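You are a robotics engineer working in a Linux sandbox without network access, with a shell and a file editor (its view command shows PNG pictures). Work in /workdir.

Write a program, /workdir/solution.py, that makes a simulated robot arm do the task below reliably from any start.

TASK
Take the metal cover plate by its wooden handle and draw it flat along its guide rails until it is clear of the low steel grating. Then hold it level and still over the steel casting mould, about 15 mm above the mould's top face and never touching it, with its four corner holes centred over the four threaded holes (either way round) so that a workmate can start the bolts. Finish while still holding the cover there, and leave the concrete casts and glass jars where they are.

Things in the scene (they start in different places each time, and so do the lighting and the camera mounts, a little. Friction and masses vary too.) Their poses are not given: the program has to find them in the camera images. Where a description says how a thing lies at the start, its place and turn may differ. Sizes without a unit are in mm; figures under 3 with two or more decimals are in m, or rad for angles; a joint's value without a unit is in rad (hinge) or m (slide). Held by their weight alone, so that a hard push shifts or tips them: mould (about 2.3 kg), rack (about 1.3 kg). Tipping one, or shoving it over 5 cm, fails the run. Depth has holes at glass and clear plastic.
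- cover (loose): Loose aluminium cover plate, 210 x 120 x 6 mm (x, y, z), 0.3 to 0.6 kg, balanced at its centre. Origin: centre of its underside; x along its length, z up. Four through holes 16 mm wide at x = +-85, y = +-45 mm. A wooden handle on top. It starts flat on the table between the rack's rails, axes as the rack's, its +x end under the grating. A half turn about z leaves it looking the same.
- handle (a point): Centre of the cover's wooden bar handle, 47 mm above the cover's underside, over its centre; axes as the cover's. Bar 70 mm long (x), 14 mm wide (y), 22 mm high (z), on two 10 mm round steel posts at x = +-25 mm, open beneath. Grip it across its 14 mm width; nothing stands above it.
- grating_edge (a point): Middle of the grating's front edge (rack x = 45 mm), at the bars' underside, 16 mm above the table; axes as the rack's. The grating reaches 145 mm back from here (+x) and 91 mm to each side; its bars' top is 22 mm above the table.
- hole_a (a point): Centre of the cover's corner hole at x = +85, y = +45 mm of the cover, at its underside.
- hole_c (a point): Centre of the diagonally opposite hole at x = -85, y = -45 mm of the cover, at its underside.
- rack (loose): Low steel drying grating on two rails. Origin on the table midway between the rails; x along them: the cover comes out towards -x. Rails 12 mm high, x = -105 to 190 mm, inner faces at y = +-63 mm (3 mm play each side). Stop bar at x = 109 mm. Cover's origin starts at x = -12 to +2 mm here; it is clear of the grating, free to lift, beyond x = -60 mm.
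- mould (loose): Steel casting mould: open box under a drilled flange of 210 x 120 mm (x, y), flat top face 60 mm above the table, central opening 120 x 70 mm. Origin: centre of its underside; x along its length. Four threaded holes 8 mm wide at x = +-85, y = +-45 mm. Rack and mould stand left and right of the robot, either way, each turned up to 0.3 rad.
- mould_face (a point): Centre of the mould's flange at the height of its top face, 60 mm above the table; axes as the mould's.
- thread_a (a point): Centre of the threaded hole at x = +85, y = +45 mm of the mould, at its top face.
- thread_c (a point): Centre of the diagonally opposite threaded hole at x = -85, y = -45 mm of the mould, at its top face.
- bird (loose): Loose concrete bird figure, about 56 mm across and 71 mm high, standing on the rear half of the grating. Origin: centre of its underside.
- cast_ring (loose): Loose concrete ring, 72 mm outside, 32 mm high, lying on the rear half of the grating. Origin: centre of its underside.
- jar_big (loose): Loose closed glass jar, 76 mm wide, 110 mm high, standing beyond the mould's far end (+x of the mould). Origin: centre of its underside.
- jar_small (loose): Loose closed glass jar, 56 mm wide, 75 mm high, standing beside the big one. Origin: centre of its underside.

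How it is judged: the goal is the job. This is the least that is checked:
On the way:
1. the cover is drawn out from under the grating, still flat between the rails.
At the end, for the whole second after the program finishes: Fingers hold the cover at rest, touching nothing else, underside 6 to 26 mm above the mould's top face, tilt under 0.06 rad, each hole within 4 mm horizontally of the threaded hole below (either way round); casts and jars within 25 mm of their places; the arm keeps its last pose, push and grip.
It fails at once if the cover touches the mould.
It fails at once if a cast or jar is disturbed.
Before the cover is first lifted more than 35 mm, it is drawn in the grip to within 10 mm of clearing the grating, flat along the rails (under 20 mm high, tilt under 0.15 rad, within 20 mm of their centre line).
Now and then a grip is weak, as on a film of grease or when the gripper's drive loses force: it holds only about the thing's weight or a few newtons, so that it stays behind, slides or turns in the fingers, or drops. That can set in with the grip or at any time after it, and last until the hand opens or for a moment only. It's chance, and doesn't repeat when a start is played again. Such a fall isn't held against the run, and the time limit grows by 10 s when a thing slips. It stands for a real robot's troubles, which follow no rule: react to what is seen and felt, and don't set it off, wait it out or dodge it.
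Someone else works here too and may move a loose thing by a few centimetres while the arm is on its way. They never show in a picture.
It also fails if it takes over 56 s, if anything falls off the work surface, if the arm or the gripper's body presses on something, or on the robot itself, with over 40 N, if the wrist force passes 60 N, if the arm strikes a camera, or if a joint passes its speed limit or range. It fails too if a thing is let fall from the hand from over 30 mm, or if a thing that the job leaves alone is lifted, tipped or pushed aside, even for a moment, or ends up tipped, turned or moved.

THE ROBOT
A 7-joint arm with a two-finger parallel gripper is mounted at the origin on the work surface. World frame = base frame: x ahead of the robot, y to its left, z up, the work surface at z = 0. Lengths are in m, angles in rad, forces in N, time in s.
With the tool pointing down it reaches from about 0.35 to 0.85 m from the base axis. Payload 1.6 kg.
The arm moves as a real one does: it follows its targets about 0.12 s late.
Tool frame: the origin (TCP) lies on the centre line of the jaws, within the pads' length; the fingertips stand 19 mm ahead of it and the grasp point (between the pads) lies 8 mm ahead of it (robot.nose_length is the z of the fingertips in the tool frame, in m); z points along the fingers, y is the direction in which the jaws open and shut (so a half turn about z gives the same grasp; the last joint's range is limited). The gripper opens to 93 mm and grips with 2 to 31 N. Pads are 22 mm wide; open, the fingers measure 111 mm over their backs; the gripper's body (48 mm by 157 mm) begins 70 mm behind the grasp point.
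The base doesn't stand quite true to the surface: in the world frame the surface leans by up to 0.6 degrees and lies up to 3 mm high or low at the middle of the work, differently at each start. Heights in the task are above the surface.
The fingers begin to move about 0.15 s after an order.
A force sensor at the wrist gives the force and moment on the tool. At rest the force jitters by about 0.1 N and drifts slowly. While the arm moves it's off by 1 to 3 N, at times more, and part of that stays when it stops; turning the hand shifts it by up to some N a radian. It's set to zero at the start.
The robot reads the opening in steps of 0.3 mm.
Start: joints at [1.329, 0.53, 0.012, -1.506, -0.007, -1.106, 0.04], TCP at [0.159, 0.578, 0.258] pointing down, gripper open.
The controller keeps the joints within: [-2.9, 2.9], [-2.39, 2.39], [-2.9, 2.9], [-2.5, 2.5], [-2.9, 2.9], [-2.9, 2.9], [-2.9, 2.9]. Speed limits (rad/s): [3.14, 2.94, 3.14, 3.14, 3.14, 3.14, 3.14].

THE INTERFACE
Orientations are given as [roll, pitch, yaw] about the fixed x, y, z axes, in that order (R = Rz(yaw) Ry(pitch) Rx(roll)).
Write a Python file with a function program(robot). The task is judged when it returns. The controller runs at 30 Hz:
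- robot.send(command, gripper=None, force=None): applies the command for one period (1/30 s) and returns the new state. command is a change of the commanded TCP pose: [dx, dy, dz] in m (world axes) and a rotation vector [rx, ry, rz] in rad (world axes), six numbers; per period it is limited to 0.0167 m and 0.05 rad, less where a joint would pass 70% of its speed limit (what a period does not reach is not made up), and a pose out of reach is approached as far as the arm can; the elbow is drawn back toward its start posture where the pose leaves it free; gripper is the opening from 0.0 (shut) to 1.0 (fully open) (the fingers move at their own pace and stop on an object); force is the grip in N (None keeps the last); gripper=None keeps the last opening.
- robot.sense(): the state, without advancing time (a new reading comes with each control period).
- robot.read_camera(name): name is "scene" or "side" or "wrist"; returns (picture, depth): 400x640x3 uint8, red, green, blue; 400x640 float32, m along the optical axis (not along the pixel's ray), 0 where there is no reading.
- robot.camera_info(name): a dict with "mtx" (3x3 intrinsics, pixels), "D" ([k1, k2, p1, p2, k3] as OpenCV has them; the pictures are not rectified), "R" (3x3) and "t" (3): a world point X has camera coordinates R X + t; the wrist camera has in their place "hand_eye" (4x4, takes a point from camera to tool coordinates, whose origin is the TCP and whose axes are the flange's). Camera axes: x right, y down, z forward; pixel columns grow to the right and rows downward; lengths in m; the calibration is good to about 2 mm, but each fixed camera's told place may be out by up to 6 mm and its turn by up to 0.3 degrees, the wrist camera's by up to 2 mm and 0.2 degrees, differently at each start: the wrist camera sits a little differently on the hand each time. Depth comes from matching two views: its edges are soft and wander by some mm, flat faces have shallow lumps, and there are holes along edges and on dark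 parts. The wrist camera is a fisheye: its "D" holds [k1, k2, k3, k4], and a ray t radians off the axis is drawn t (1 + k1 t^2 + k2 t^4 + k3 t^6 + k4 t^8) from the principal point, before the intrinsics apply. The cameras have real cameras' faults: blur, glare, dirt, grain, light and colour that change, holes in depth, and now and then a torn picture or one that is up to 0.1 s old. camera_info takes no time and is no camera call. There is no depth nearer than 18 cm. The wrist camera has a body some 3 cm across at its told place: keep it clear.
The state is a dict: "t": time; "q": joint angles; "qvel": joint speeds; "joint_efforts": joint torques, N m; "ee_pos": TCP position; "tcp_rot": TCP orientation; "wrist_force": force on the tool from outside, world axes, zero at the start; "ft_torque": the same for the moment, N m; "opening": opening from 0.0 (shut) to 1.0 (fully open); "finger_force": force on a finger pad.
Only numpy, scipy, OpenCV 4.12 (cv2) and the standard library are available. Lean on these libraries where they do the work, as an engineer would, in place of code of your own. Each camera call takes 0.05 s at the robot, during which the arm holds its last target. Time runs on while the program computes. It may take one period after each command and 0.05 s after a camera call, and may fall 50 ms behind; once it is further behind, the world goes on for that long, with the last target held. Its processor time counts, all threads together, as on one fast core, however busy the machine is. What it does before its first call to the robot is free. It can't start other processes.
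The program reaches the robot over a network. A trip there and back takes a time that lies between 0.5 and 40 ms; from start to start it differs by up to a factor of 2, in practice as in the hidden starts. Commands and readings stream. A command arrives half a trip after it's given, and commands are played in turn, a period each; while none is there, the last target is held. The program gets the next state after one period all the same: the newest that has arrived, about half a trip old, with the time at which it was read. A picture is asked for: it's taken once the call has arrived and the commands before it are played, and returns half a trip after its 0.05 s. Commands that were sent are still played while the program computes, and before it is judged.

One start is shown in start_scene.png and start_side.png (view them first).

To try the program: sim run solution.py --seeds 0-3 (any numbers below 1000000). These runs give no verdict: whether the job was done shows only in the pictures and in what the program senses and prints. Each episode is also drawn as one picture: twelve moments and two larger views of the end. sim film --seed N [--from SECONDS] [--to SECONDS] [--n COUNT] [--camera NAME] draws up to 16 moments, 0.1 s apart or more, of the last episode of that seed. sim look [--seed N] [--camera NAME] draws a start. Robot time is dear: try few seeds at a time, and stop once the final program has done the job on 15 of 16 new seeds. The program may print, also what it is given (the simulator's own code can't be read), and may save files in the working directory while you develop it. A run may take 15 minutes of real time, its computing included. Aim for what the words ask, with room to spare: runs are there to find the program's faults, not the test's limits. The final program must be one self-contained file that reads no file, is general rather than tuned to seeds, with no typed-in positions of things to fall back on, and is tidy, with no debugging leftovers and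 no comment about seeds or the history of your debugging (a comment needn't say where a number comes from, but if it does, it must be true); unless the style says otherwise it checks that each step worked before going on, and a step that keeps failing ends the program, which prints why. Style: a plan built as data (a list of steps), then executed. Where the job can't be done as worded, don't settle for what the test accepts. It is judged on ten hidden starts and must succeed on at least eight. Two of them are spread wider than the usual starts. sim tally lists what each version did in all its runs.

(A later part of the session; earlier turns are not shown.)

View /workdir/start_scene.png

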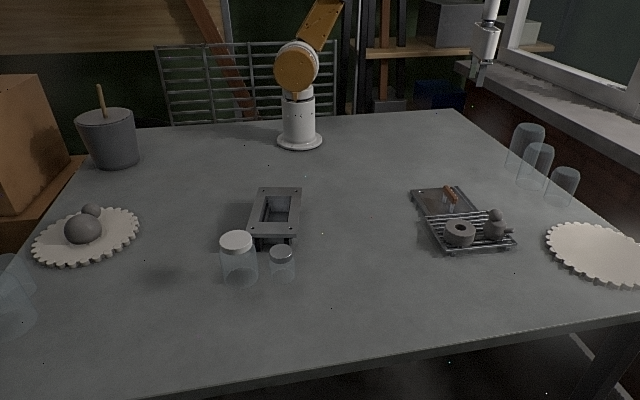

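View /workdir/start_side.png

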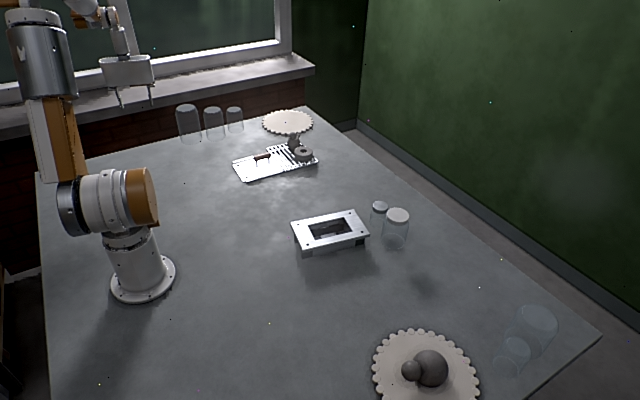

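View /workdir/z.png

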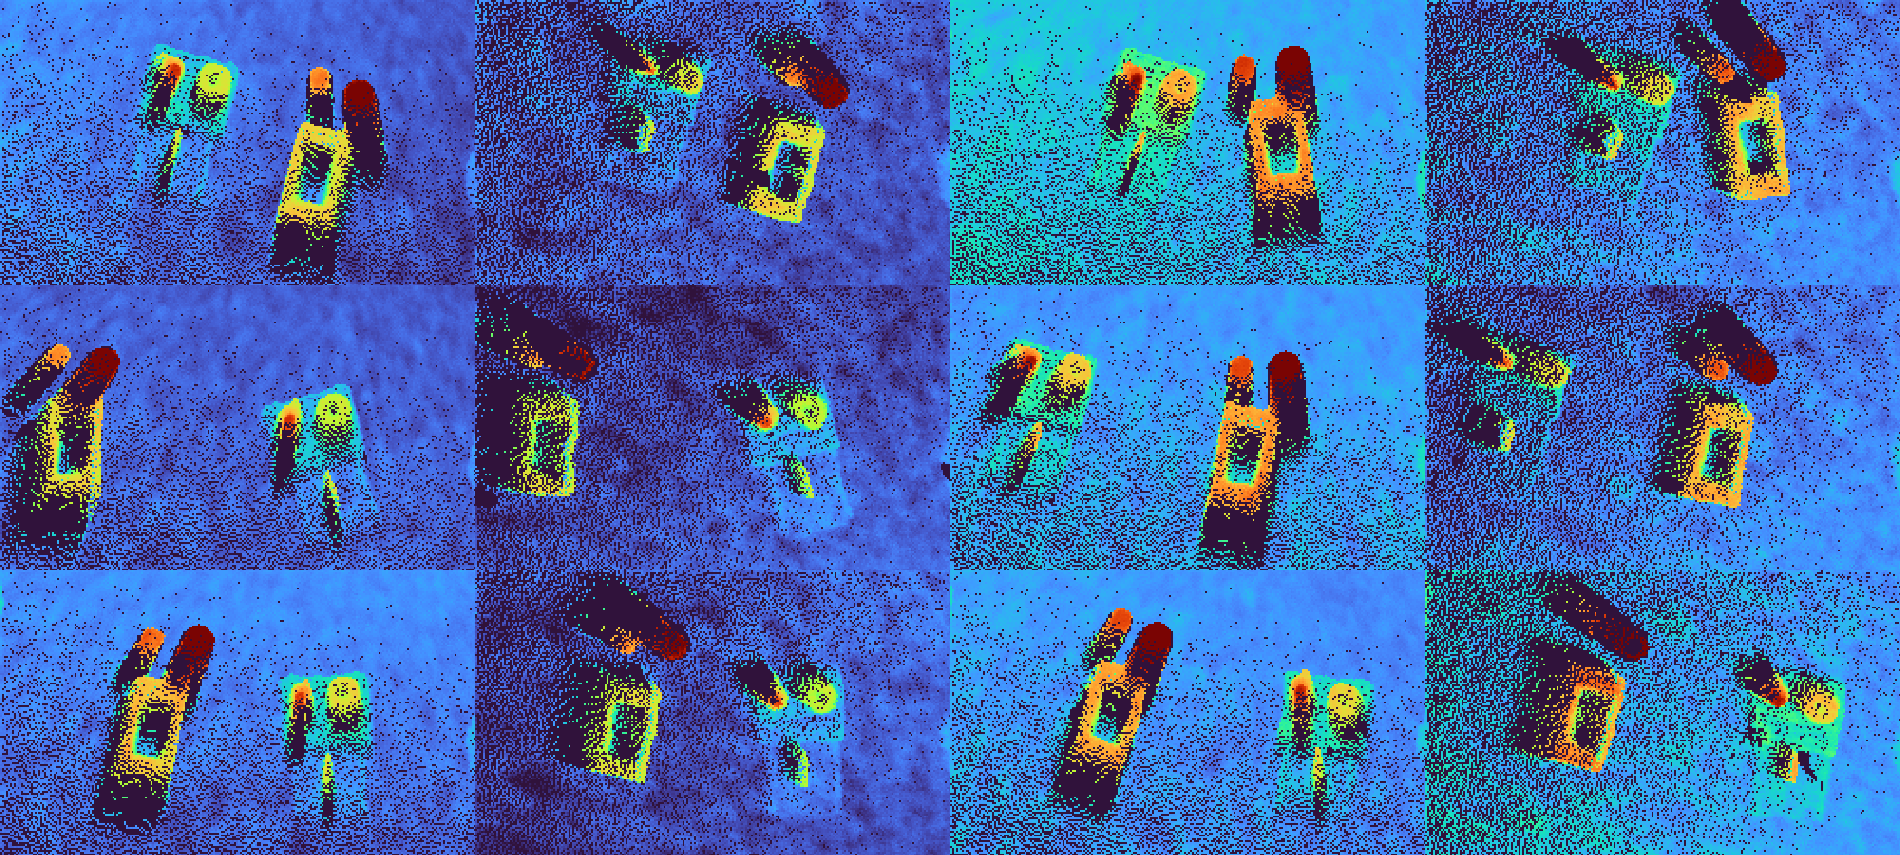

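```bash
cd /workdir; cat > base.py <<'E'
import cv2
import numpy as np
from scipy.optimize import least_squares
from scipy.spatial.transform import Rotation

cv2.setNumThreads(1)
DT = 1 / 30

def pose(position=(0, 0, 0), rpy=(0, 0, 0)):
    T = np.eye(4)
    T[:3, :3] = Rotation.from_euler("xyz", rpy).as_matrix()
    T[:3, 3] = position
    return T

def apply(T, points):
    return points @ T[:3, :3].T + T[:3, 3]

def yaw_of(T):
    return np.arctan2(T[1, 0], T[0, 0])

inv = np.linalg.inv

class Camera:
    STRIDE = 2
    def __init__(self, robot, name):
        info = robot.camera_info(name)
        self.name, self.K, self.D = name, np.array(info["mtx"]), np.array(info["D"])
        self.fisheye = "hand_eye" in info
        v, u = np.mgrid[0:400:self.STRIDE, 0:640:self.STRIDE]
        if self.fisheye:
            self.mount = np.array(info["hand_eye"])
        else:
            T = np.eye(4); T[:3, :3], T[:3, 3] = info["R"], info["t"]
            self.mount = inv(T)
        self.grid = self.rays(np.stack([u, v], -1).reshape(-1, 2))
    def rays(self, pixels):
        undistort = cv2.fisheye.undistortPoints if self.fisheye else cv2.undistortPoints
        xy = undistort(pixels.reshape(-1, 1, 2).astype(float), self.K, self.D).reshape(-1, 2)
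        return np.column_stack([xy, np.ones(len(xy))])
    def project(self, points):
        f = cv2.fisheye.projectPoints if self.fisheye else cv2.projectPoints
        return f(points.reshape(-1, 1, 3), np.zeros(3), np.zeros(3), self.K, self.D)[0].reshape(points.shape[:-1] + (2,))
    def cloud(self, depth):
        d = depth[::self.STRIDE, ::self.STRIDE].ravel()
        return self.grid[d > 0] * d[d > 0, None]

CELL = 0.004
AREA = np.array([[0.2, -0.6], [0.92, 0.6]])

def fit_plane(P):
    P = P[::max(1, len(P) // 4000)]
    A = np.column_stack([P[:, :2], np.ones(len(P))])
    c = np.array([0, 0, np.median(P[:, 2])])
    for tol in (0.02, 0.01, 0.005, 0.003):
        k = np.abs(A @ c - P[:, 2]) < tol
        c = np.linalg.lstsq(A[k], P[k, 2], rcond=None)[0]
    return c

def in_area(P):
    return P[np.all((P[:, :2] > AREA[0]) & (P[:, :2] < AREA[1]), 1) & (np.abs(P[:, 2]) < 0.14)]

def heights(cam, depth):
    C = cam.cloud(depth)
    c = fit_plane(in_area(apply(cam.mount, C)))
    z = cam.mount[2, 3]
    P = in_area(apply(cam.mount, C * z / (z - c @ [*AREA.mean(0), 1])))
    c = fit_plane(P)
    P[:, 2] -= P[:, :2] @ c[:2] + c[2]
    return P

# (lowest, highest, weight, rectangles (x0,x1,y0,y1)) mm
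MOULD_RELIEF = [
    (48, 72, 2, [(-103, 103, 38, 58), (-103, 103, -58, -38), (63, 103, -38, 38), (-103, -63, -38, 38)]),
    (-20, 48, 1, [(-52, 52, -28, 28)]),
    (-20, 48, 1, [(-105, 105, 66, 82), (-105, 105, -82, -66), (-127, -111, -60, 60), (111, 127, -60, 60)])]
RACK_RELIEF = [
    (32, 68, 1.5, [(-38, 28, -6, 6)]),
    (-10, 14, 1, [(-105, 35, 20, 60), (-105, 35, -60, -20), (-105, -55, -20, 20)]),
    (11, 30, 1, [(50, 95, -85, 85)]),
    (14, 100, 1, [(110, 186, -85, 85)]),
    (-10, 10, 1, [(45, 190, 98, 115), (45, 190, -115, -98), (197, 214, -91, 91)])]

def match_relief(P, relief, yaws):
    shape = np.round((AREA[1] - AREA[0]) / CELL).astype(int)
    cells = np.ravel_multi_index(((P[:, :2] - AREA[0]) / CELL).astype(int).T, shape, mode="clip")
    def spread(w):
        return cv2.GaussianBlur(np.bincount(cells, w, shape.prod()).reshape(shape).astype(np.float32), (3, 3), 0)
    count = spread(None) + 0.05
    R = 60
    x, y = np.mgrid[-R:R + 1, -R:R + 1] * CELL * 1000
    layers = []
    for lo, hi, w, rects in relief:
        votes = spread(np.where((P[:, 2] * 1000 > lo) & (P[:, 2] * 1000 < hi), 1., -1.)) / count
        m = np.any([(x >= a) & (x <= b) & (y >= c) & (y <= d) for a, b, c, d in rects], 0).astype(np.float32)
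        layers.append((votes, m * w / m.sum()))
    best = (-np.inf, None)
    for yaw in yaws:
        M = cv2.getRotationMatrix2D((R, R), np.degrees(yaw), 1)
        s = sum(cv2.filter2D(v, -1, cv2.warpAffine(m, M, m.shape), borderType=cv2.BORDER_CONSTANT) for v, m in layers)
        if s.max() > best[0]:
            xy = AREA[0] + (np.array(np.unravel_index(s.argmax(), s.shape)) + 0.5) * CELL
            best = (s.max(), pose([*xy, 0], [0, 0, yaw]))
    return best[1], best[0] / sum(r[2] for r in relief)
E
cat > v1.py <<'E'
from base import *
import pickle,glob,os,time
class R:
    def __init__(s,D): s.D=D
    def camera_info(s,n): return s.D[n][0]
rows=[]
for f in sorted(glob.glob('d/s_*.pkl'),key=os.path.getmtime):
    D=pickle.load(open(f,'rb')); cams=[Camera(R(D),n) for n in('scene','side')]
    t=time.time()
    P=np.vstack([heights(c,D[c.name][1][0][1]) for c in cams])
    m,ms=match_relief(P,MOULD_RELIEF,np.arange(-.6,.61,.05)); r,rs=match_relief(P,RACK_RELIEF,np.arange(-.6,.61,.05))
    print(m[:2,3],yaw_of(m),ms,r[:2,3],yaw_of(r),rs,time.time()-t)
    im=cv2.resize(D['scene'][1][0][0][...,::-1],None,fx=2,fy=2)
    for T,z in((m,.06),(r,.006)):
        q=cams[0].project(apply(inv(cams[0].mount)@T,np.array([[.105,.06,z],[.105,-.06,z],[-.105,-.06,z],[-.105,.06,z]])))
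        cv2.polylines(im,[(q*2+.5).astype(np.int32)],True,(0,255,0))
    rows.append(im[280:600,300:1150])
cv2.imwrite('z.png',np.hstack([np.vstack(rows[:3]),np.vstack(rows[3:])]))
E
python v1.py
```

View /workdir/z.png

```text
[ 0.486 -0.162] -0.24999999999999967 0.4779414 [0.55 0.13] -0.24999999999999967 0.4977175 0.6259176731109619
[0.51  0.346] -0.04999999999999948 0.4240052 [ 0.438 -0.19 ] 0.2500000000000008 0.6109504 0.6002838611602783
[0.51  0.182] -0.19999999999999962 0.46709704 [ 0.438 -0.186] 5.551115123125783e-16 0.53767675 0.5969245433807373
[ 0.538 -0.194] 0.10000000000000063 0.47812006 [0.534 0.106] -0.24999999999999967 0.47160718 0.5765817165374756
[ 0.49  -0.118] -0.19999999999999962 0.43786544 [0.526 0.33 ] -0.24999999999999967 0.39598972 0.5915319919586182
[0.538 0.166] -0.2999999999999997 0.43090177 [ 0.43  -0.274] -0.09999999999999953 0.5099951 0.5987157821655273
```

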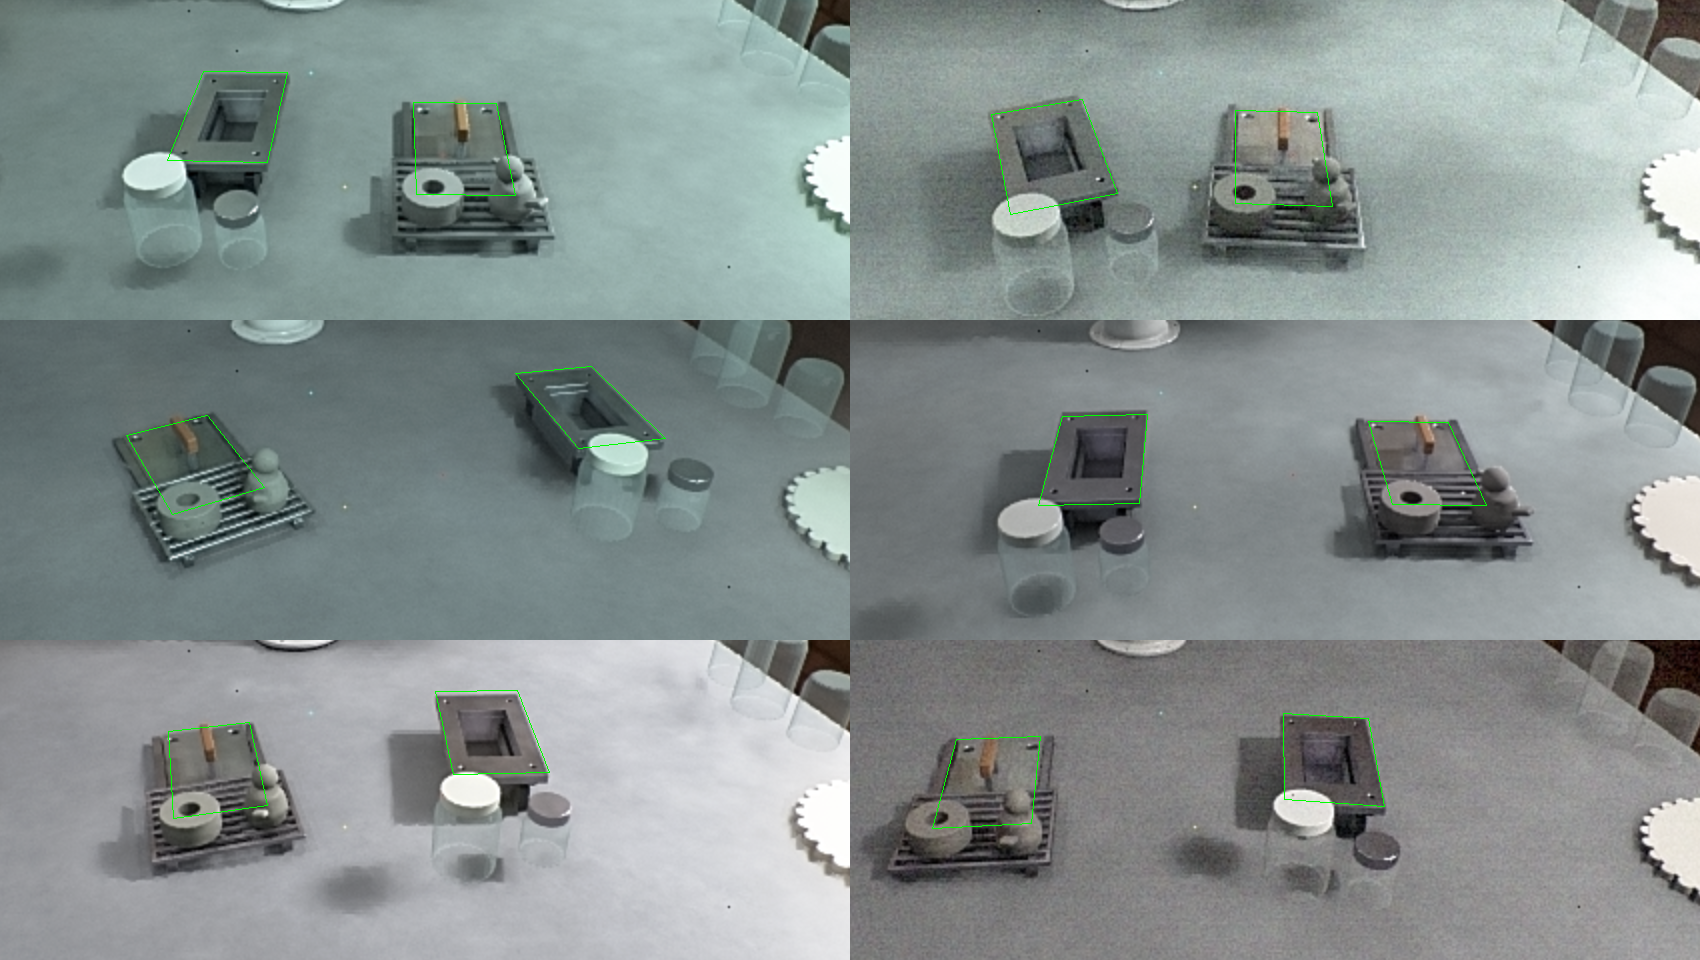

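```bash
cd /workdir; cat base.py > p1.py; cat >> p1.py <<'E'
import pickle
def program(robot):
    cams=[Camera(robot,n) for n in('scene','side')]
    P=np.vstack([heights(c,robot.read_camera(c.name)[1]) for c in cams])
    m,ms=match_relief(P,MOULD_RELIEF,np.arange(-.4,.41,.025)); r,rs=match_relief(P,RACK_RELIEF,np.arange(-.4,.41,.025))
    s=robot.sense(); cmd=[pose(s['ee_pos'],s['tcp_rot'])]
    D={n:(robot.camera_info(n),) for n in('scene','side','wrist')}; D['m']=m; D['r']=r; D['shots']=[]; D['log']=[]
    def step(T,**k):
        c=np.r_[T[:3,3]-cmd[0][:3,3],Rotation.from_matrix(T[:3,:3]@cmd[0][:3,:3].T).as_rotvec()]
        cmd[0]=T; s=robot.send(c,**k); D['log'].append((s,T))
    def wait(t,**k):
        for _ in range(int(t*30)): step(cmd[0],**k)
    def move(T,v=.3):
        A=cmd[0]; d=T[:3,3]-A[:3,3]; w=Rotation.from_matrix(T[:3,:3]@A[:3,:3].T).as_rotvec()
        n=int(30*max(np.linalg.norm(d)/v*1.57,np.linalg.norm(w)*1.57/1.,.5))
        for i in range(1,n+1):
            u=.5-.5*np.cos(np.pi*i/n); B=np.eye(4); B[:3,3]=A[:3,3]+u*d; B[:3,:3]=Rotation.from_rotvec(u*w).as_matrix()@A[:3,:3]; step(B)
    def shot(n):
        wait(.5); s=robot.sense(); D['shots'].append((n,s,*robot.read_camera('wrist')))
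        E=pose(s['ee_pos'],s['tcp_rot'])
        print(n,round(s['t'],1),'err',((s['ee_pos']-cmd[0][:3,3])*1e3).round(1),Rotation.from_matrix(E[:3,:3]@cmd[0][:3,:3].T).as_rotvec().round(4),s['wrist_force'].round(1),s['ft_torque'].round(2),round(s['opening']*93,1),round(s['finger_force'],1),s['q'].round(2))
    def at(T,x,y,z): return T@pose([x,y,z],[np.pi,0,0])
    move(at(m,0,0,.2)); shot('m200')
    move(at(m,-.01,0,.14)); shot('m140')
    move(at(r,-.02,0,.16)); shot('r160')
    move(at(r,-.025,0,.10)); shot('r100')
    wait(.1,gripper=.5)
    move(at(r,-.004,0,.05),.1); shot('r50')
    wait(1,gripper=0,force=31); shot('grip')
    move(at(r,-.08,0,.05),.08); shot('drawn')
    move(at(r,-.08,0,.07),.08); shot('lift')
    move(at(r,-.08,0,.15),.15)
    sg=np.sign(r[1,3]-m[1,3])
    move(at(m,-.03,sg*.15,.15),.2); shot('beside')
    move(at(m,-.06,0,.15),.2); shot('behind')
    move(at(m,0,0,.15),.1); shot('above')
    move(at(m,0,0,.128),.1); shot('final')
    pickle.dump(D,open('d/w_%d.pkl'%(abs(D['scene'][0]['t'][0])*1e7%1e5),'wb'))
E
time sim run p1.py --seeds 1-3
cat > v2.py <<'E'
import pickle,glob,os,cv2,numpy as np
for i,f in enumerate(sorted(glob.glob('d/w_*.pkl'),key=os.path.getmtime)):
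    S=pickle.load(open(f,'rb'))['shots']
    g=lambda L:np.vstack([np.hstack(L[k:k+3]) for k in range(0,12,3)])
    cv2.imwrite(f'z{i}.png',g([s[2][...,::-1] for s in S]))
    cv2.imwrite(f'zd{i}.png',g([cv2.applyColorMap(np.clip((s[3]-.15)/.2*255,0,255).astype(np.uint8),cv2.COLORMAP_TURBO) for s in S]))
E
python v2.py
```

View /workdir/z0.png

View /workdir/z2.png

View /workdir/zd0.png

```text
seed 1: ran (25.62 s, 0.7 s of it while the program computed)
  peaks (forces smoothed over 0.04 s; joint_speed as a share of its limit): {'wrist_N': 15.71, 'joint_speed': 0.25}
  printed:
    m200 3.5 err [-0.1  0.4  0.7] [ 0.0001 -0.0009  0.0005] [-6.1  0.9 -0.1] [ 0.01  0.04 -0.03] 93.1 0.0 [ 0.75  0.67 -0.2  -1.46  0.14 -1.03  0.64]
    m140 4.6 err [0.3 0.1 1. ] [ 0.0004 -0.0016 -0.0001] [-6.4  0.4 -0.1] [ 0.    0.03 -0.03] 93.1 0.0 [ 0.72  0.71 -0.13 -1.55  0.11 -0.89  0.67]
    r160 8.0 err [0.1 0.1 0.5] [ 0.0001 -0.0008  0.0008] [-4.8 -0.3  0.3] [ 0.    0.02 -0.02] 93.1 0.0 [-0.31  0.45 -0.09 -1.99  0.06 -0.71 -0.64]
    r100 9.1 err [0.7 0.  1.4] [-0.0003 -0.0031  0.0004] [-5.1 -0.4 -0. ] [ 0.    0.03 -0.02] 93.1 0.0 [-0.33  0.55 -0.08 -2.04  0.08 -0.55 -0.67]
    r50 10.6 err [0.4 0.4 0.6] [ 0.0004 -0.0014  0.0004] [-4.8 -0.4  0.1] [ 0.    0.04 -0.01] 46.5 0.0 [-0.31  0.66 -0.07 -2.02  0.1  -0.46 -0.66]
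    grip 12.2 err [ 0.5 -0.4  0.9] [-0.0008 -0.0022  0.0001] [-4.5 -2.3  5.4] [-0.32 -0.1  -0.06] 13.7 31.0 [-0.31  0.66 -0.07 -2.02  0.1  -0.46 -0.66]
    drawn 14.2 err [ 3.6 -0.6  1.4] [-0.0023 -0.0072  0.0023] [-1.4  0.4 10.9] [ 0.23 -0.38  0.01] 13.7 31.0 [-0.4   0.61 -0.08 -2.17  0.13 -0.36 -0.79]
    lift 15.2 err [-0.1  0.   0.3] [ 0.0001 -0.0003  0.0002] [-5.1 -0.4 -5.7] [-0.   -0.01 -0.02] 13.7 31.0 [-0.39  0.57 -0.09 -2.17  0.13 -0.41 -0.79]
    beside 19.9 err [0.4 0.3 0.6] [-0.0002 -0.0009  0.0003] [-6.3  0.3 -5.4] [-0.01 -0.02 -0.04] 13.7 31.0 [ 0.54  0.54 -0.12 -1.86  0.09 -0.75  0.49]
    behind 21.7 err [0.2 0.1 0.6] [-0.0002 -0.0009  0.    ] [-6.3  0.6 -5.1] [-0.   -0.02 -0.04] 13.7 31.0 [ 0.74  0.62 -0.07 -1.67  0.05 -0.84  0.78]
    above 23.2 err [0.  0.3 0.5] [-0.0002 -0.0007  0.0006] [-6.2  0.7 -5.3] [ 0.   -0.02 -0.03] 13.7 31.0 [ 0.64  0.68 -0.02 -1.55  0.02 -0.91  0.74]
    final 24.2 err [0.1 0.1 0.6] [-0.0001 -0.0009  0.    ] [-6.4  0.4 -5.4] [-0.   -0.02 -0.02] 13.7 31.0 [ 0.63  0.71 -0.01 -1.57  0.01 -0.86  0.74]
seed 2: ran (24.49 s, 0.72 s of it while the program computed)
  peaks (forces smoothed over 0.04 s; joint_speed as a share of its limit): {'wrist_N': 5.99, 'joint_speed': 0.22}
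  printed:
    m200 5.6 err [0.3 0.4 0.9] [-0.0004 -0.0015  0.0003] [-2.7 -0.8  0.1] [-0.01 -0.03 -0.03] 93.1 0.0 [-0.08  0.52 -0.28 -1.75  0.18 -0.89 -0.19]
    m140 6.7 err [0.4 0.2 1.2] [-0.0007 -0.0026  0.0001] [-2.5 -1.  -0.2] [-0.   -0.02 -0.03] 93.1 0.0 [-0.13  0.57 -0.21 -1.85  0.17 -0.74 -0.18]
    r160 8.8 err [0.5 0.2 0.8] [-0.0004 -0.0015 -0.0002] [-2.1 -1.2  0.1] [ 0.01 -0.02 -0.04] 93.1 0.0 [ 0.37  0.58 -0.12 -1.74  0.09 -0.83  0.43]
    r100 9.9 err [0.5 0.4 1.4] [ 0.0002 -0.0027 -0.0001] [-2.4 -1.  -0.1] [ 0.   -0.02 -0.03] 93.1 0.0 [ 0.35  0.66 -0.09 -1.8   0.09 -0.69  0.44]
    r50 11.4 err [0.5 0.4 0.9] [-0.0002 -0.0021  0.0003] [-2.3 -1.2  0.1] [ 0.   -0.01 -0.04] 46.5 0.0 [ 0.31  0.76 -0.06 -1.77  0.07 -0.61  0.44]
    grip 13.0 err [0.2 0.3 0.8] [-0.0004 -0.0016 -0.    ] [-1.7 -1.8  3. ] [-0.11 -0.04 -0.08] 13.7 30.7 [ 0.31  0.75 -0.05 -1.77  0.06 -0.61  0.45]
    drawn 15.0 err [0.5 0.3 0.8] [-0.0001 -0.0019 -0.0003] [-0.8 -0.4  5.9] [ 0.08 -0.23 -0.01] 13.7 30.7 [ 0.39  0.68 -0.07 -1.96  0.09 -0.5   0.49]
    lift 16.1 err [-0.   0.   0.6] [-0.0007 -0.001  -0.0003] [-2.4 -0.7 -3.2] [ 0.01 -0.   -0.03] 13.7 30.7 [ 0.4   0.65 -0.07 -1.95  0.08 -0.54  0.49]
    beside 18.7 err [-0.   0.8  0.4] [-0.0002 -0.0008  0.0011] [-2.3 -0.7 -3.4] [ 0.01 -0.01 -0.03] 13.7 30.7 [ 0.09  0.52 -0.09 -1.89  0.06 -0.73  0.21]
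    behind 20.5 err [0.2 0.3 0.7] [-0.0005 -0.0014  0.0003] [-2.5 -0.8 -3.5] [ 0.02 -0.   -0.03] 13.7 30.7 [-0.2   0.46 -0.1  -2.    0.07 -0.68 -0.1 ]
    above 22.0 err [-0.1  0.3  0.5] [-0.0002 -0.0006  0.    ] [-2.3 -1.3 -3.3] [ 0.01  0.   -0.04] 13.7 30.7 [-0.22  0.54 -0.08 -1.85  0.06 -0.76 -0.08]
    final 23.1 err [0.3 0.3 0.8] [-0.0003 -0.0017  0.    ] [-2.3 -0.8 -3.1] [ 0.   -0.   -0.02] 13.7 30.7 [-0.23  0.57 -0.07 -1.86  0.06 -0.71 -0.08]
seed 3: ran (24.17 s, 0.7 s of it while the program computed)
  peaks (forces smoothed over 0.04 s; joint_speed as a share of its limit): {'wrist_N': 7.52, 'joint_speed': 0.24}
  printed:
    m200 4.1 err [0.  0.3 0.2] [ 0.0001 -0.0002  0.0005] [ 0.  -1.9 -0.2] [-0.02  0.01 -0.01] 93.1 0.0 [ 0.55  0.56 -0.25 -1.67  0.17 -0.93  0.43]
    m140 5.2 err [0.3 0.1 0.6] [ 0.0004 -0.0011 -0.0001] [ 0.1 -2.1 -0.5] [-0.03 -0.   -0.01] 93.1 0.0 [ 0.51  0.61 -0.18 -1.77  0.15 -0.78  0.46]
    r160 7.8 err [ 0.1  0.4 -0. ] [-0.0001  0.0001  0.0014] [ 0.2 -1.8 -0.4] [-0.03  0.01 -0.02] 93.1 0.0 [-0.28  0.45 -0.12 -1.98  0.08 -0.71 -0.45]
    r100 8.8 err [ 0.5 -0.3  1. ] [-0.001  -0.0021 -0.    ] [-0.  -1.6 -0.5] [-0.02  0.01 -0.02] 93.1 0.0 [-0.3   0.55 -0.1  -2.04  0.1  -0.55 -0.48]
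    r50 10.3 err [ 0.1 -0.1  0.2] [-0.0003 -0.0004 -0.0001] [ 0.1 -1.9 -0.2] [-0.03  0.   -0.01] 46.5 0.0 [-0.3   0.67 -0.08 -2.02  0.11 -0.46 -0.47]
    grip 11.9 err [ 0.6 -0.3  0.3] [-0.0003 -0.001  -0.001 ] [ 0.2 -2.7  3.5] [-0.15 -0.01 -0.01] 13.7 30.9 [-0.3   0.67 -0.08 -2.02  0.11 -0.46 -0.47]
    drawn 14.0 err [-0.2 -0.2  0. ] [-0.     -0.0001 -0.0008] [ 0.2 -1.6 -5.2] [-0.02 -0.04 -0.01] 13.7 30.9 [-0.37  0.61 -0.08 -2.2   0.14 -0.34 -0.57]
    lift 15.1 err [-0.  -0.1 -0.1] [-0.0002  0.0004  0.0002] [ 0.1 -1.9 -5.4] [-0.03 -0.03 -0.02] 13.7 30.9 [-0.35  0.56 -0.1  -2.19  0.14 -0.4  -0.57]
    beside 18.4 err [ 0.2  0.1 -0. ] [-0.0003  0.0003  0.0001] [ 0.3 -2.5 -5. ] [-0.04 -0.04 -0.02] 13.7 30.9 [ 0.24  0.47 -0.14 -1.99  0.1  -0.69  0.23]
    behind 20.2 err [ 0.  -0.  -0.2] [-0.0005  0.0005  0.0001] [ 0.2 -2.1 -5.1] [-0.03 -0.04 -0.02] 13.7 30.9 [ 0.52  0.52 -0.11 -1.9   0.08 -0.73  0.57]
    above 21.7 err [-0.   0.2 -0. ] [-0.0002  0.0003  0.0006] [ 0.2 -2.  -5. ] [-0.04 -0.04 -0.02] 13.7 30.9 [ 0.43  0.58 -0.07 -1.76  0.05 -0.8   0.53]
    final 22.8 err [0.1 0.1 0.1] [ 0.0001 -0.0002 -0.    ] [ 0.1 -2.  -5.1] [-0.03 -0.04 -0.02] 13.7 30.9 [ 0.42  0.61 -0.06 -1.78  0.05 -0.75  0.53]
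seed 1 drawn, picture: /workdir/pics/film_9_1.png
seed 2 drawn, picture: /workdir/pics/film_9_2.png
seed 3 drawn, picture: /workdir/pics/film_9_3.png
3 run

real	0m26.621s
user	0m0.021s
sys	0m0.014s
```

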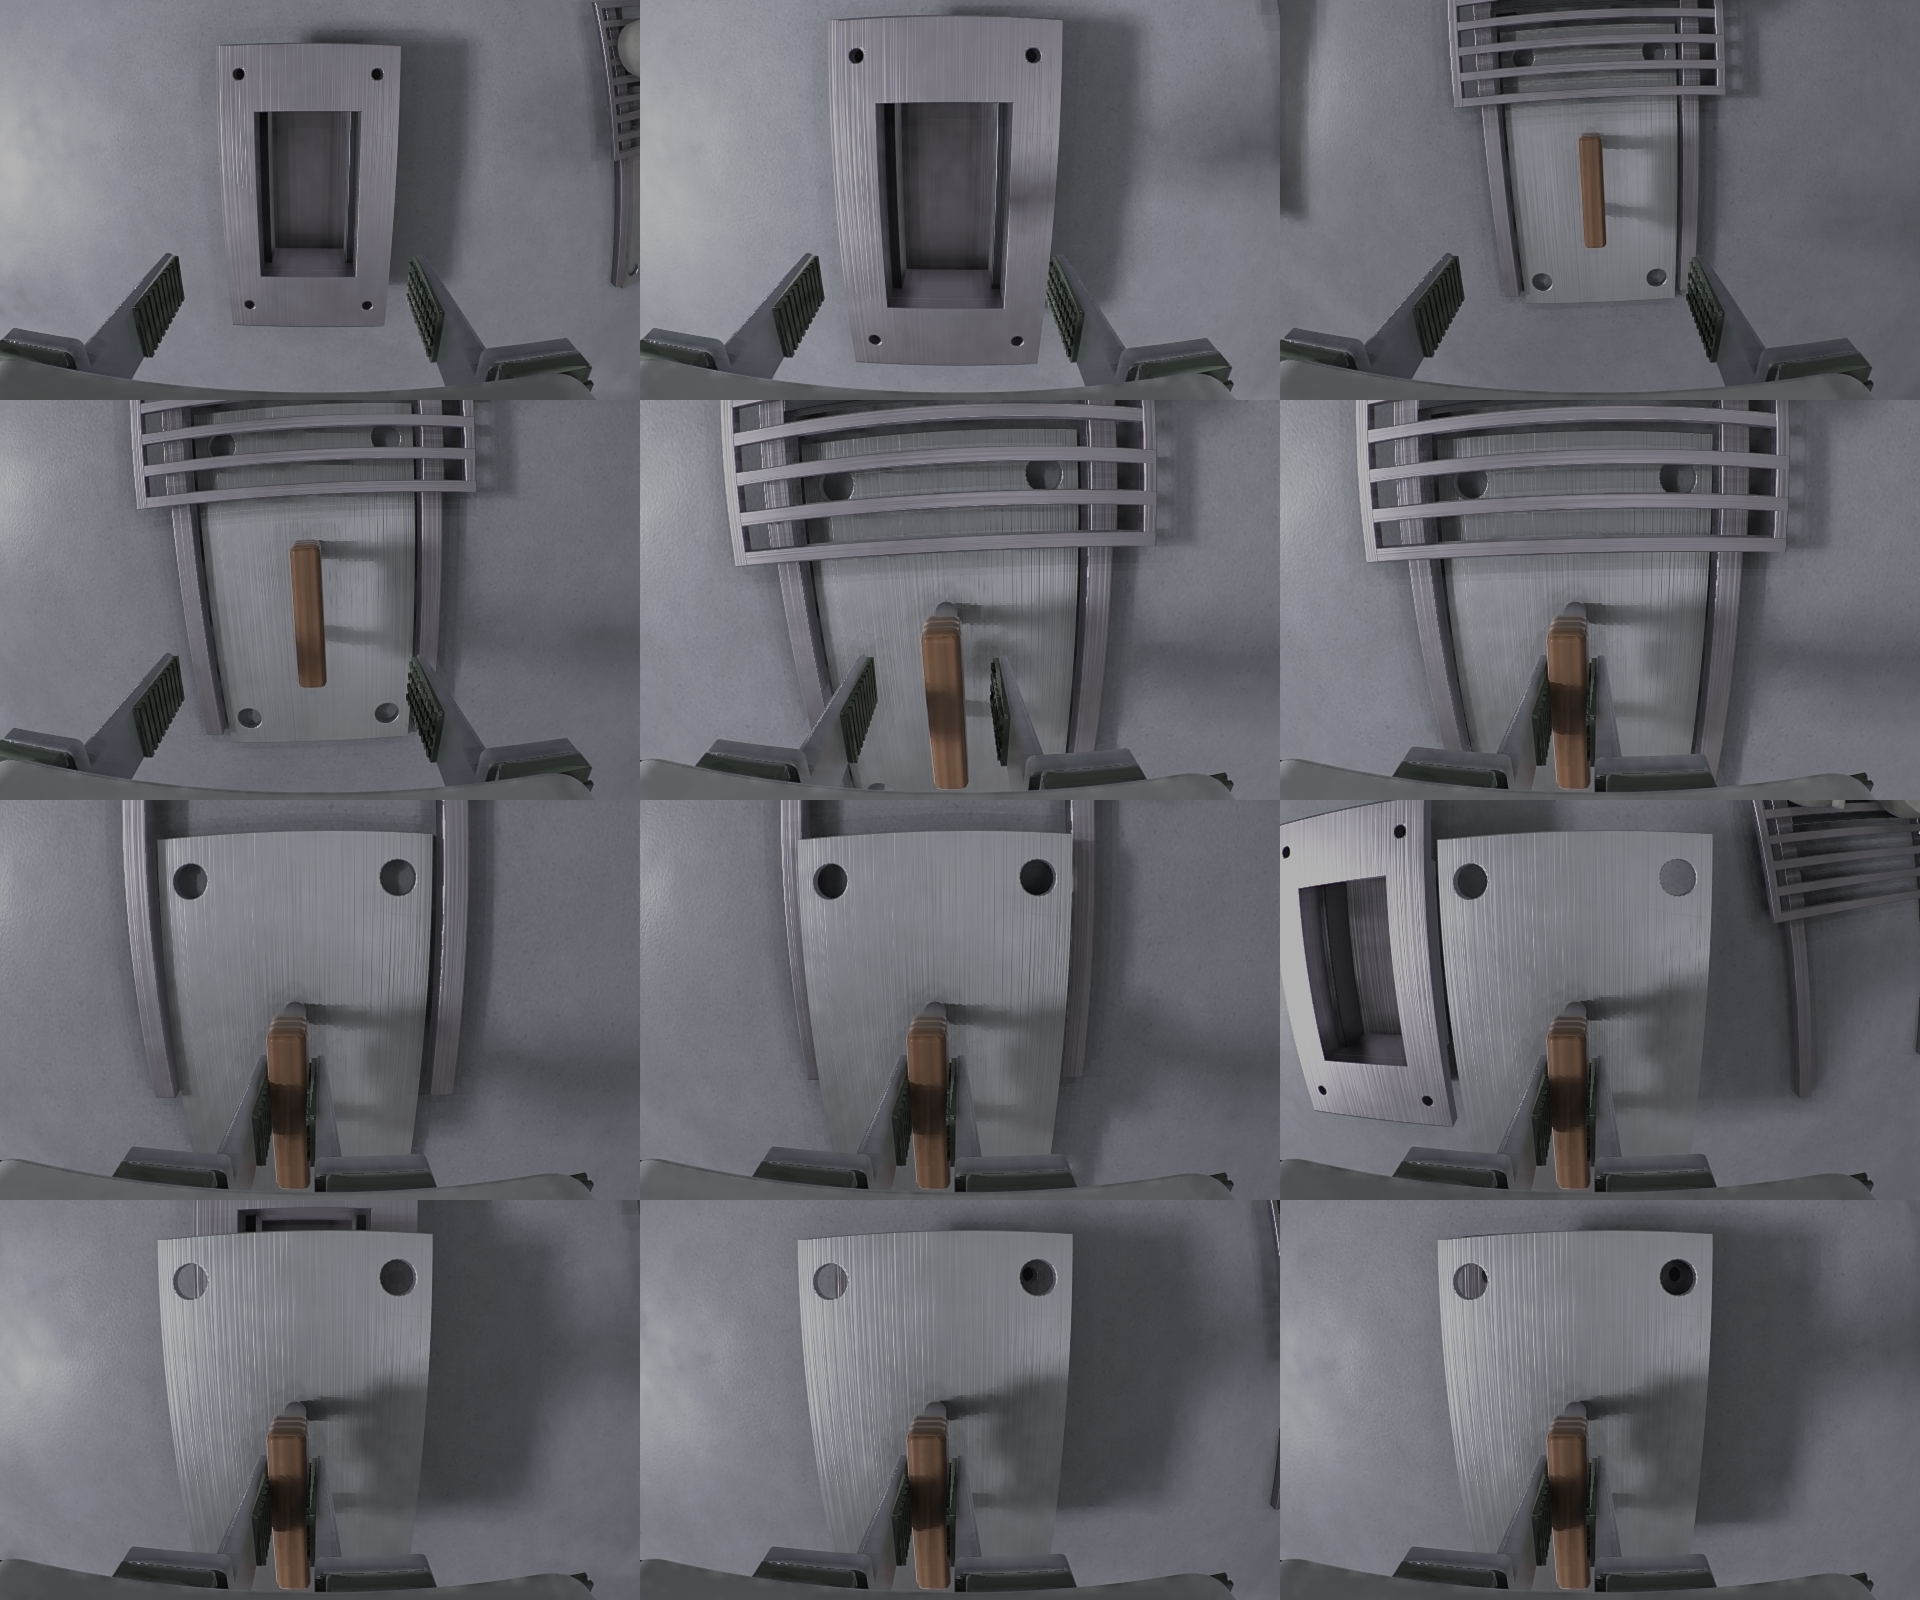

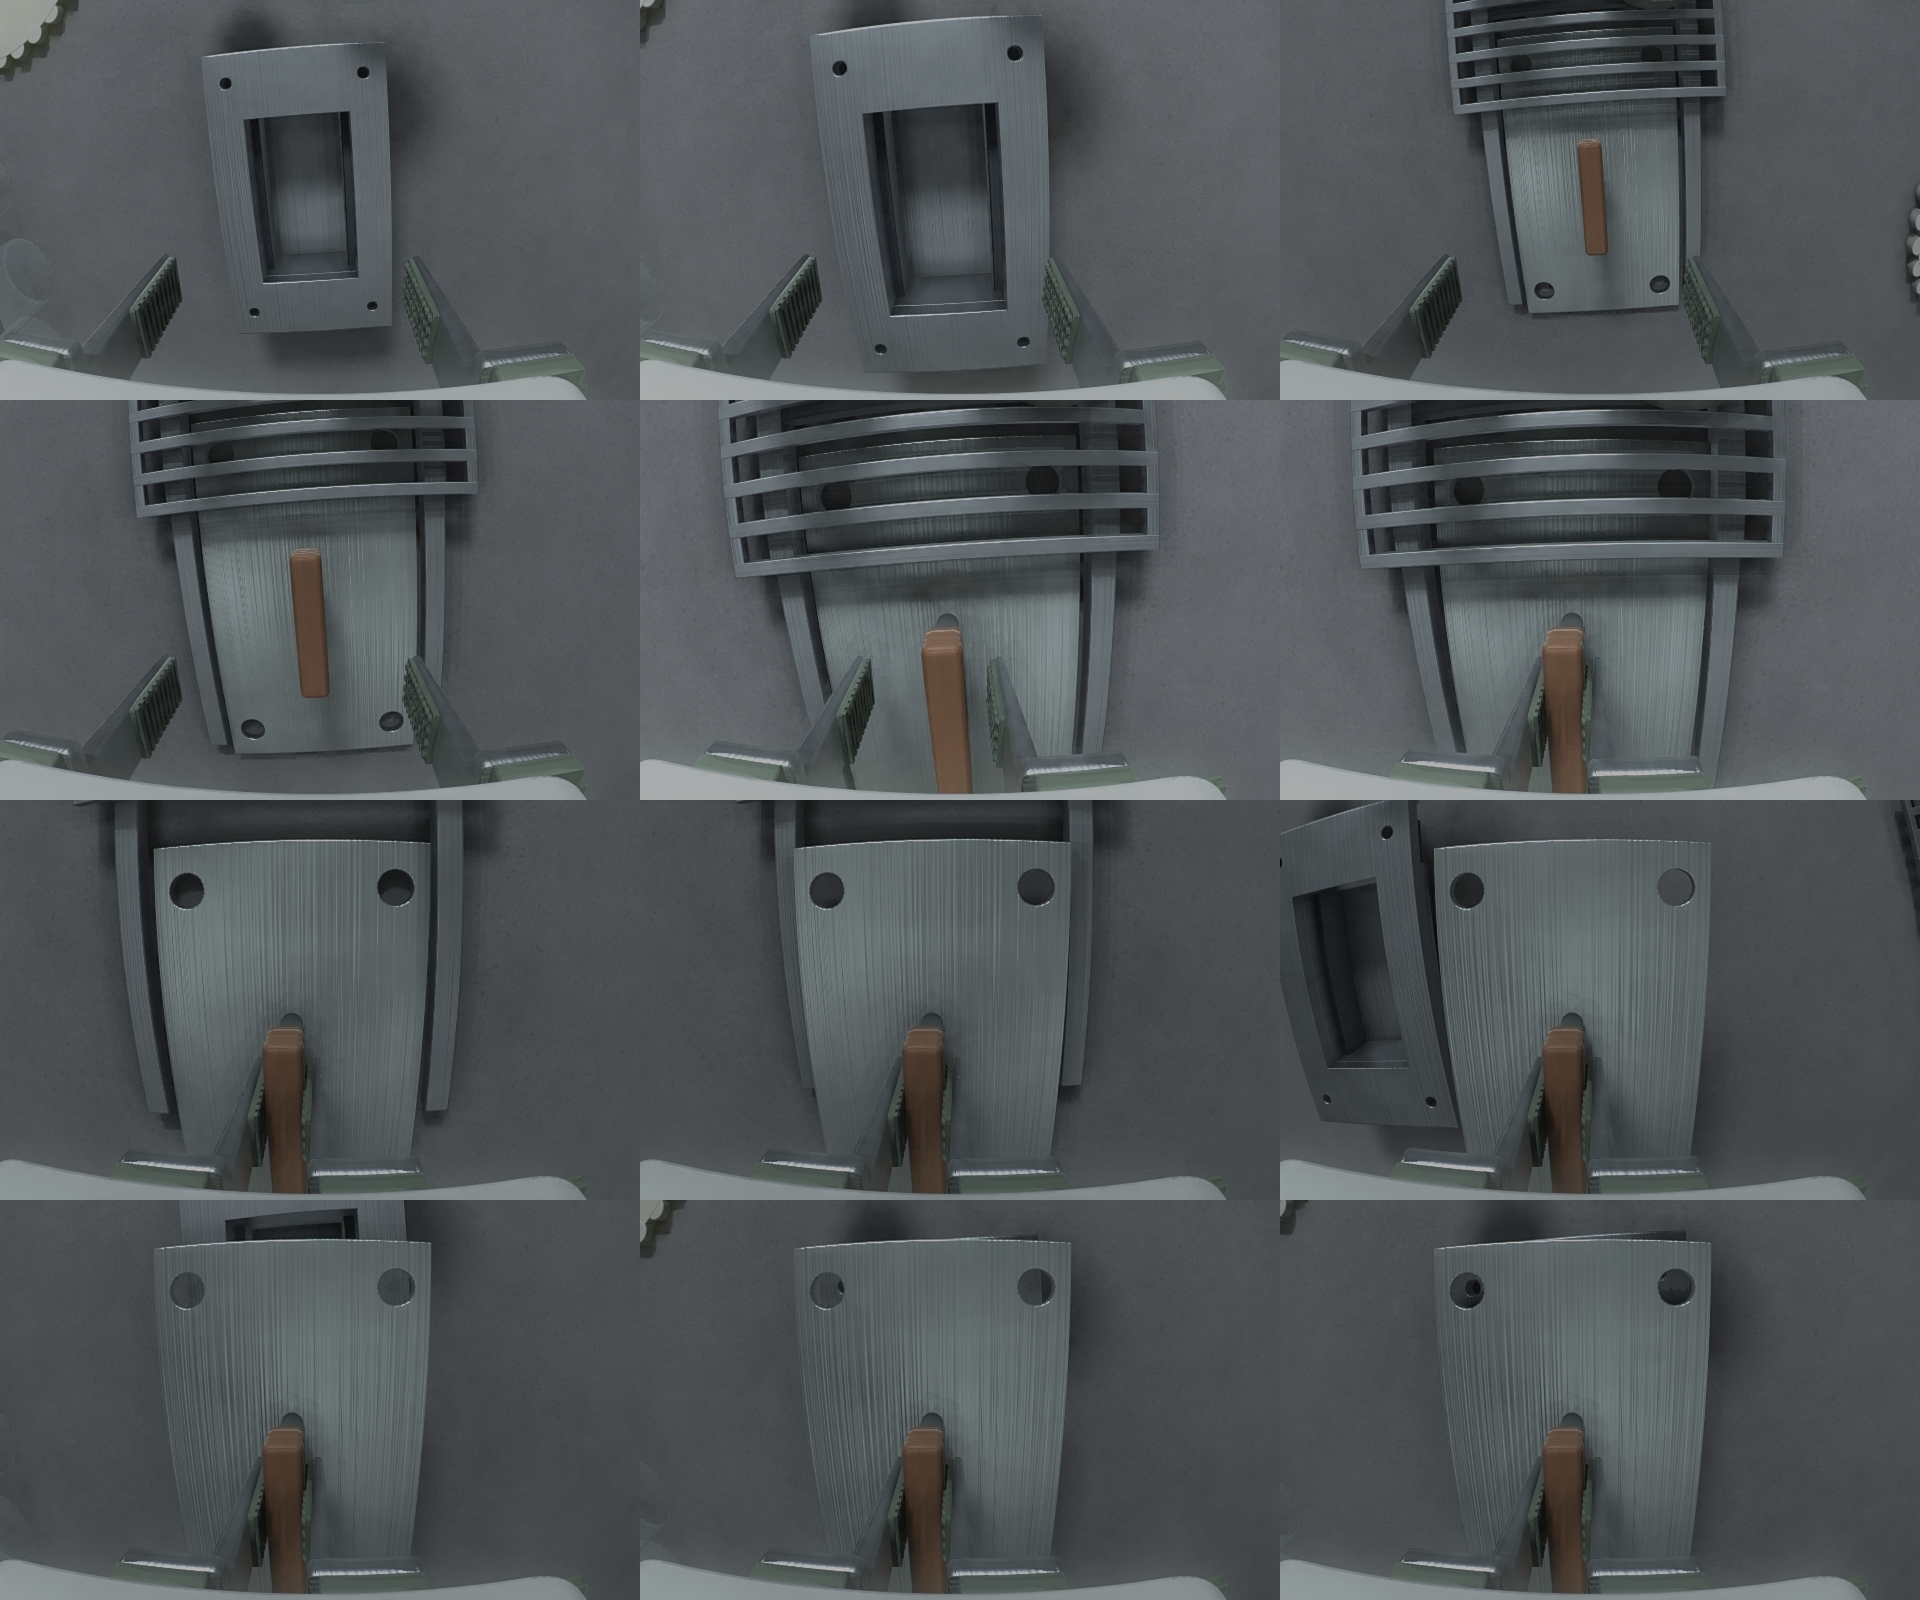

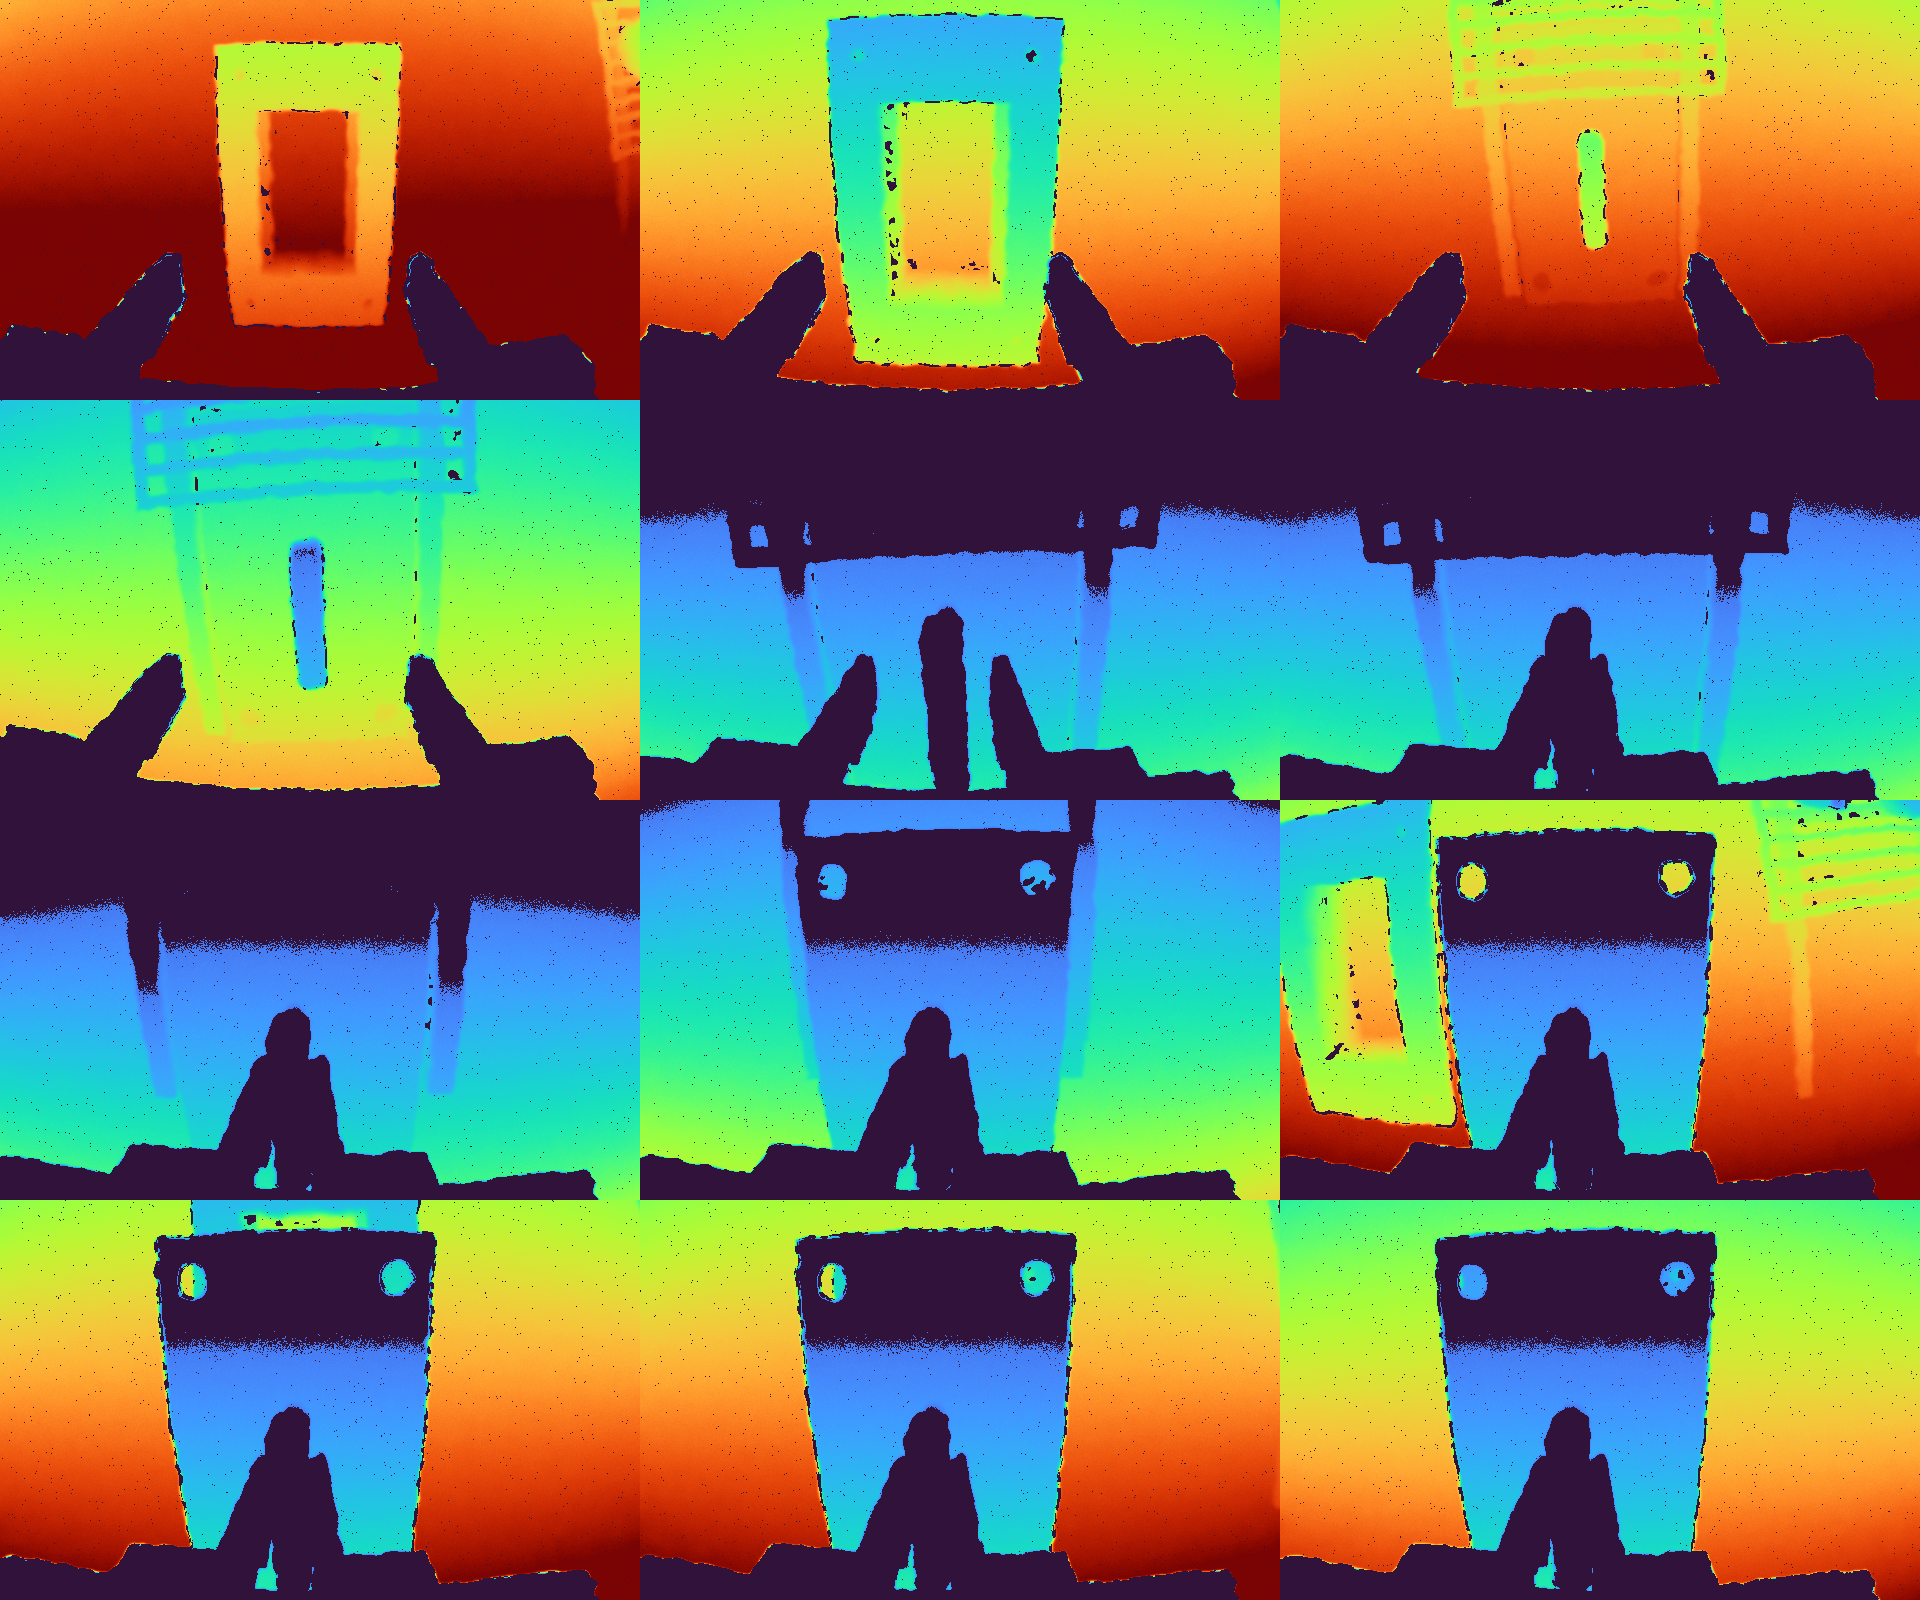

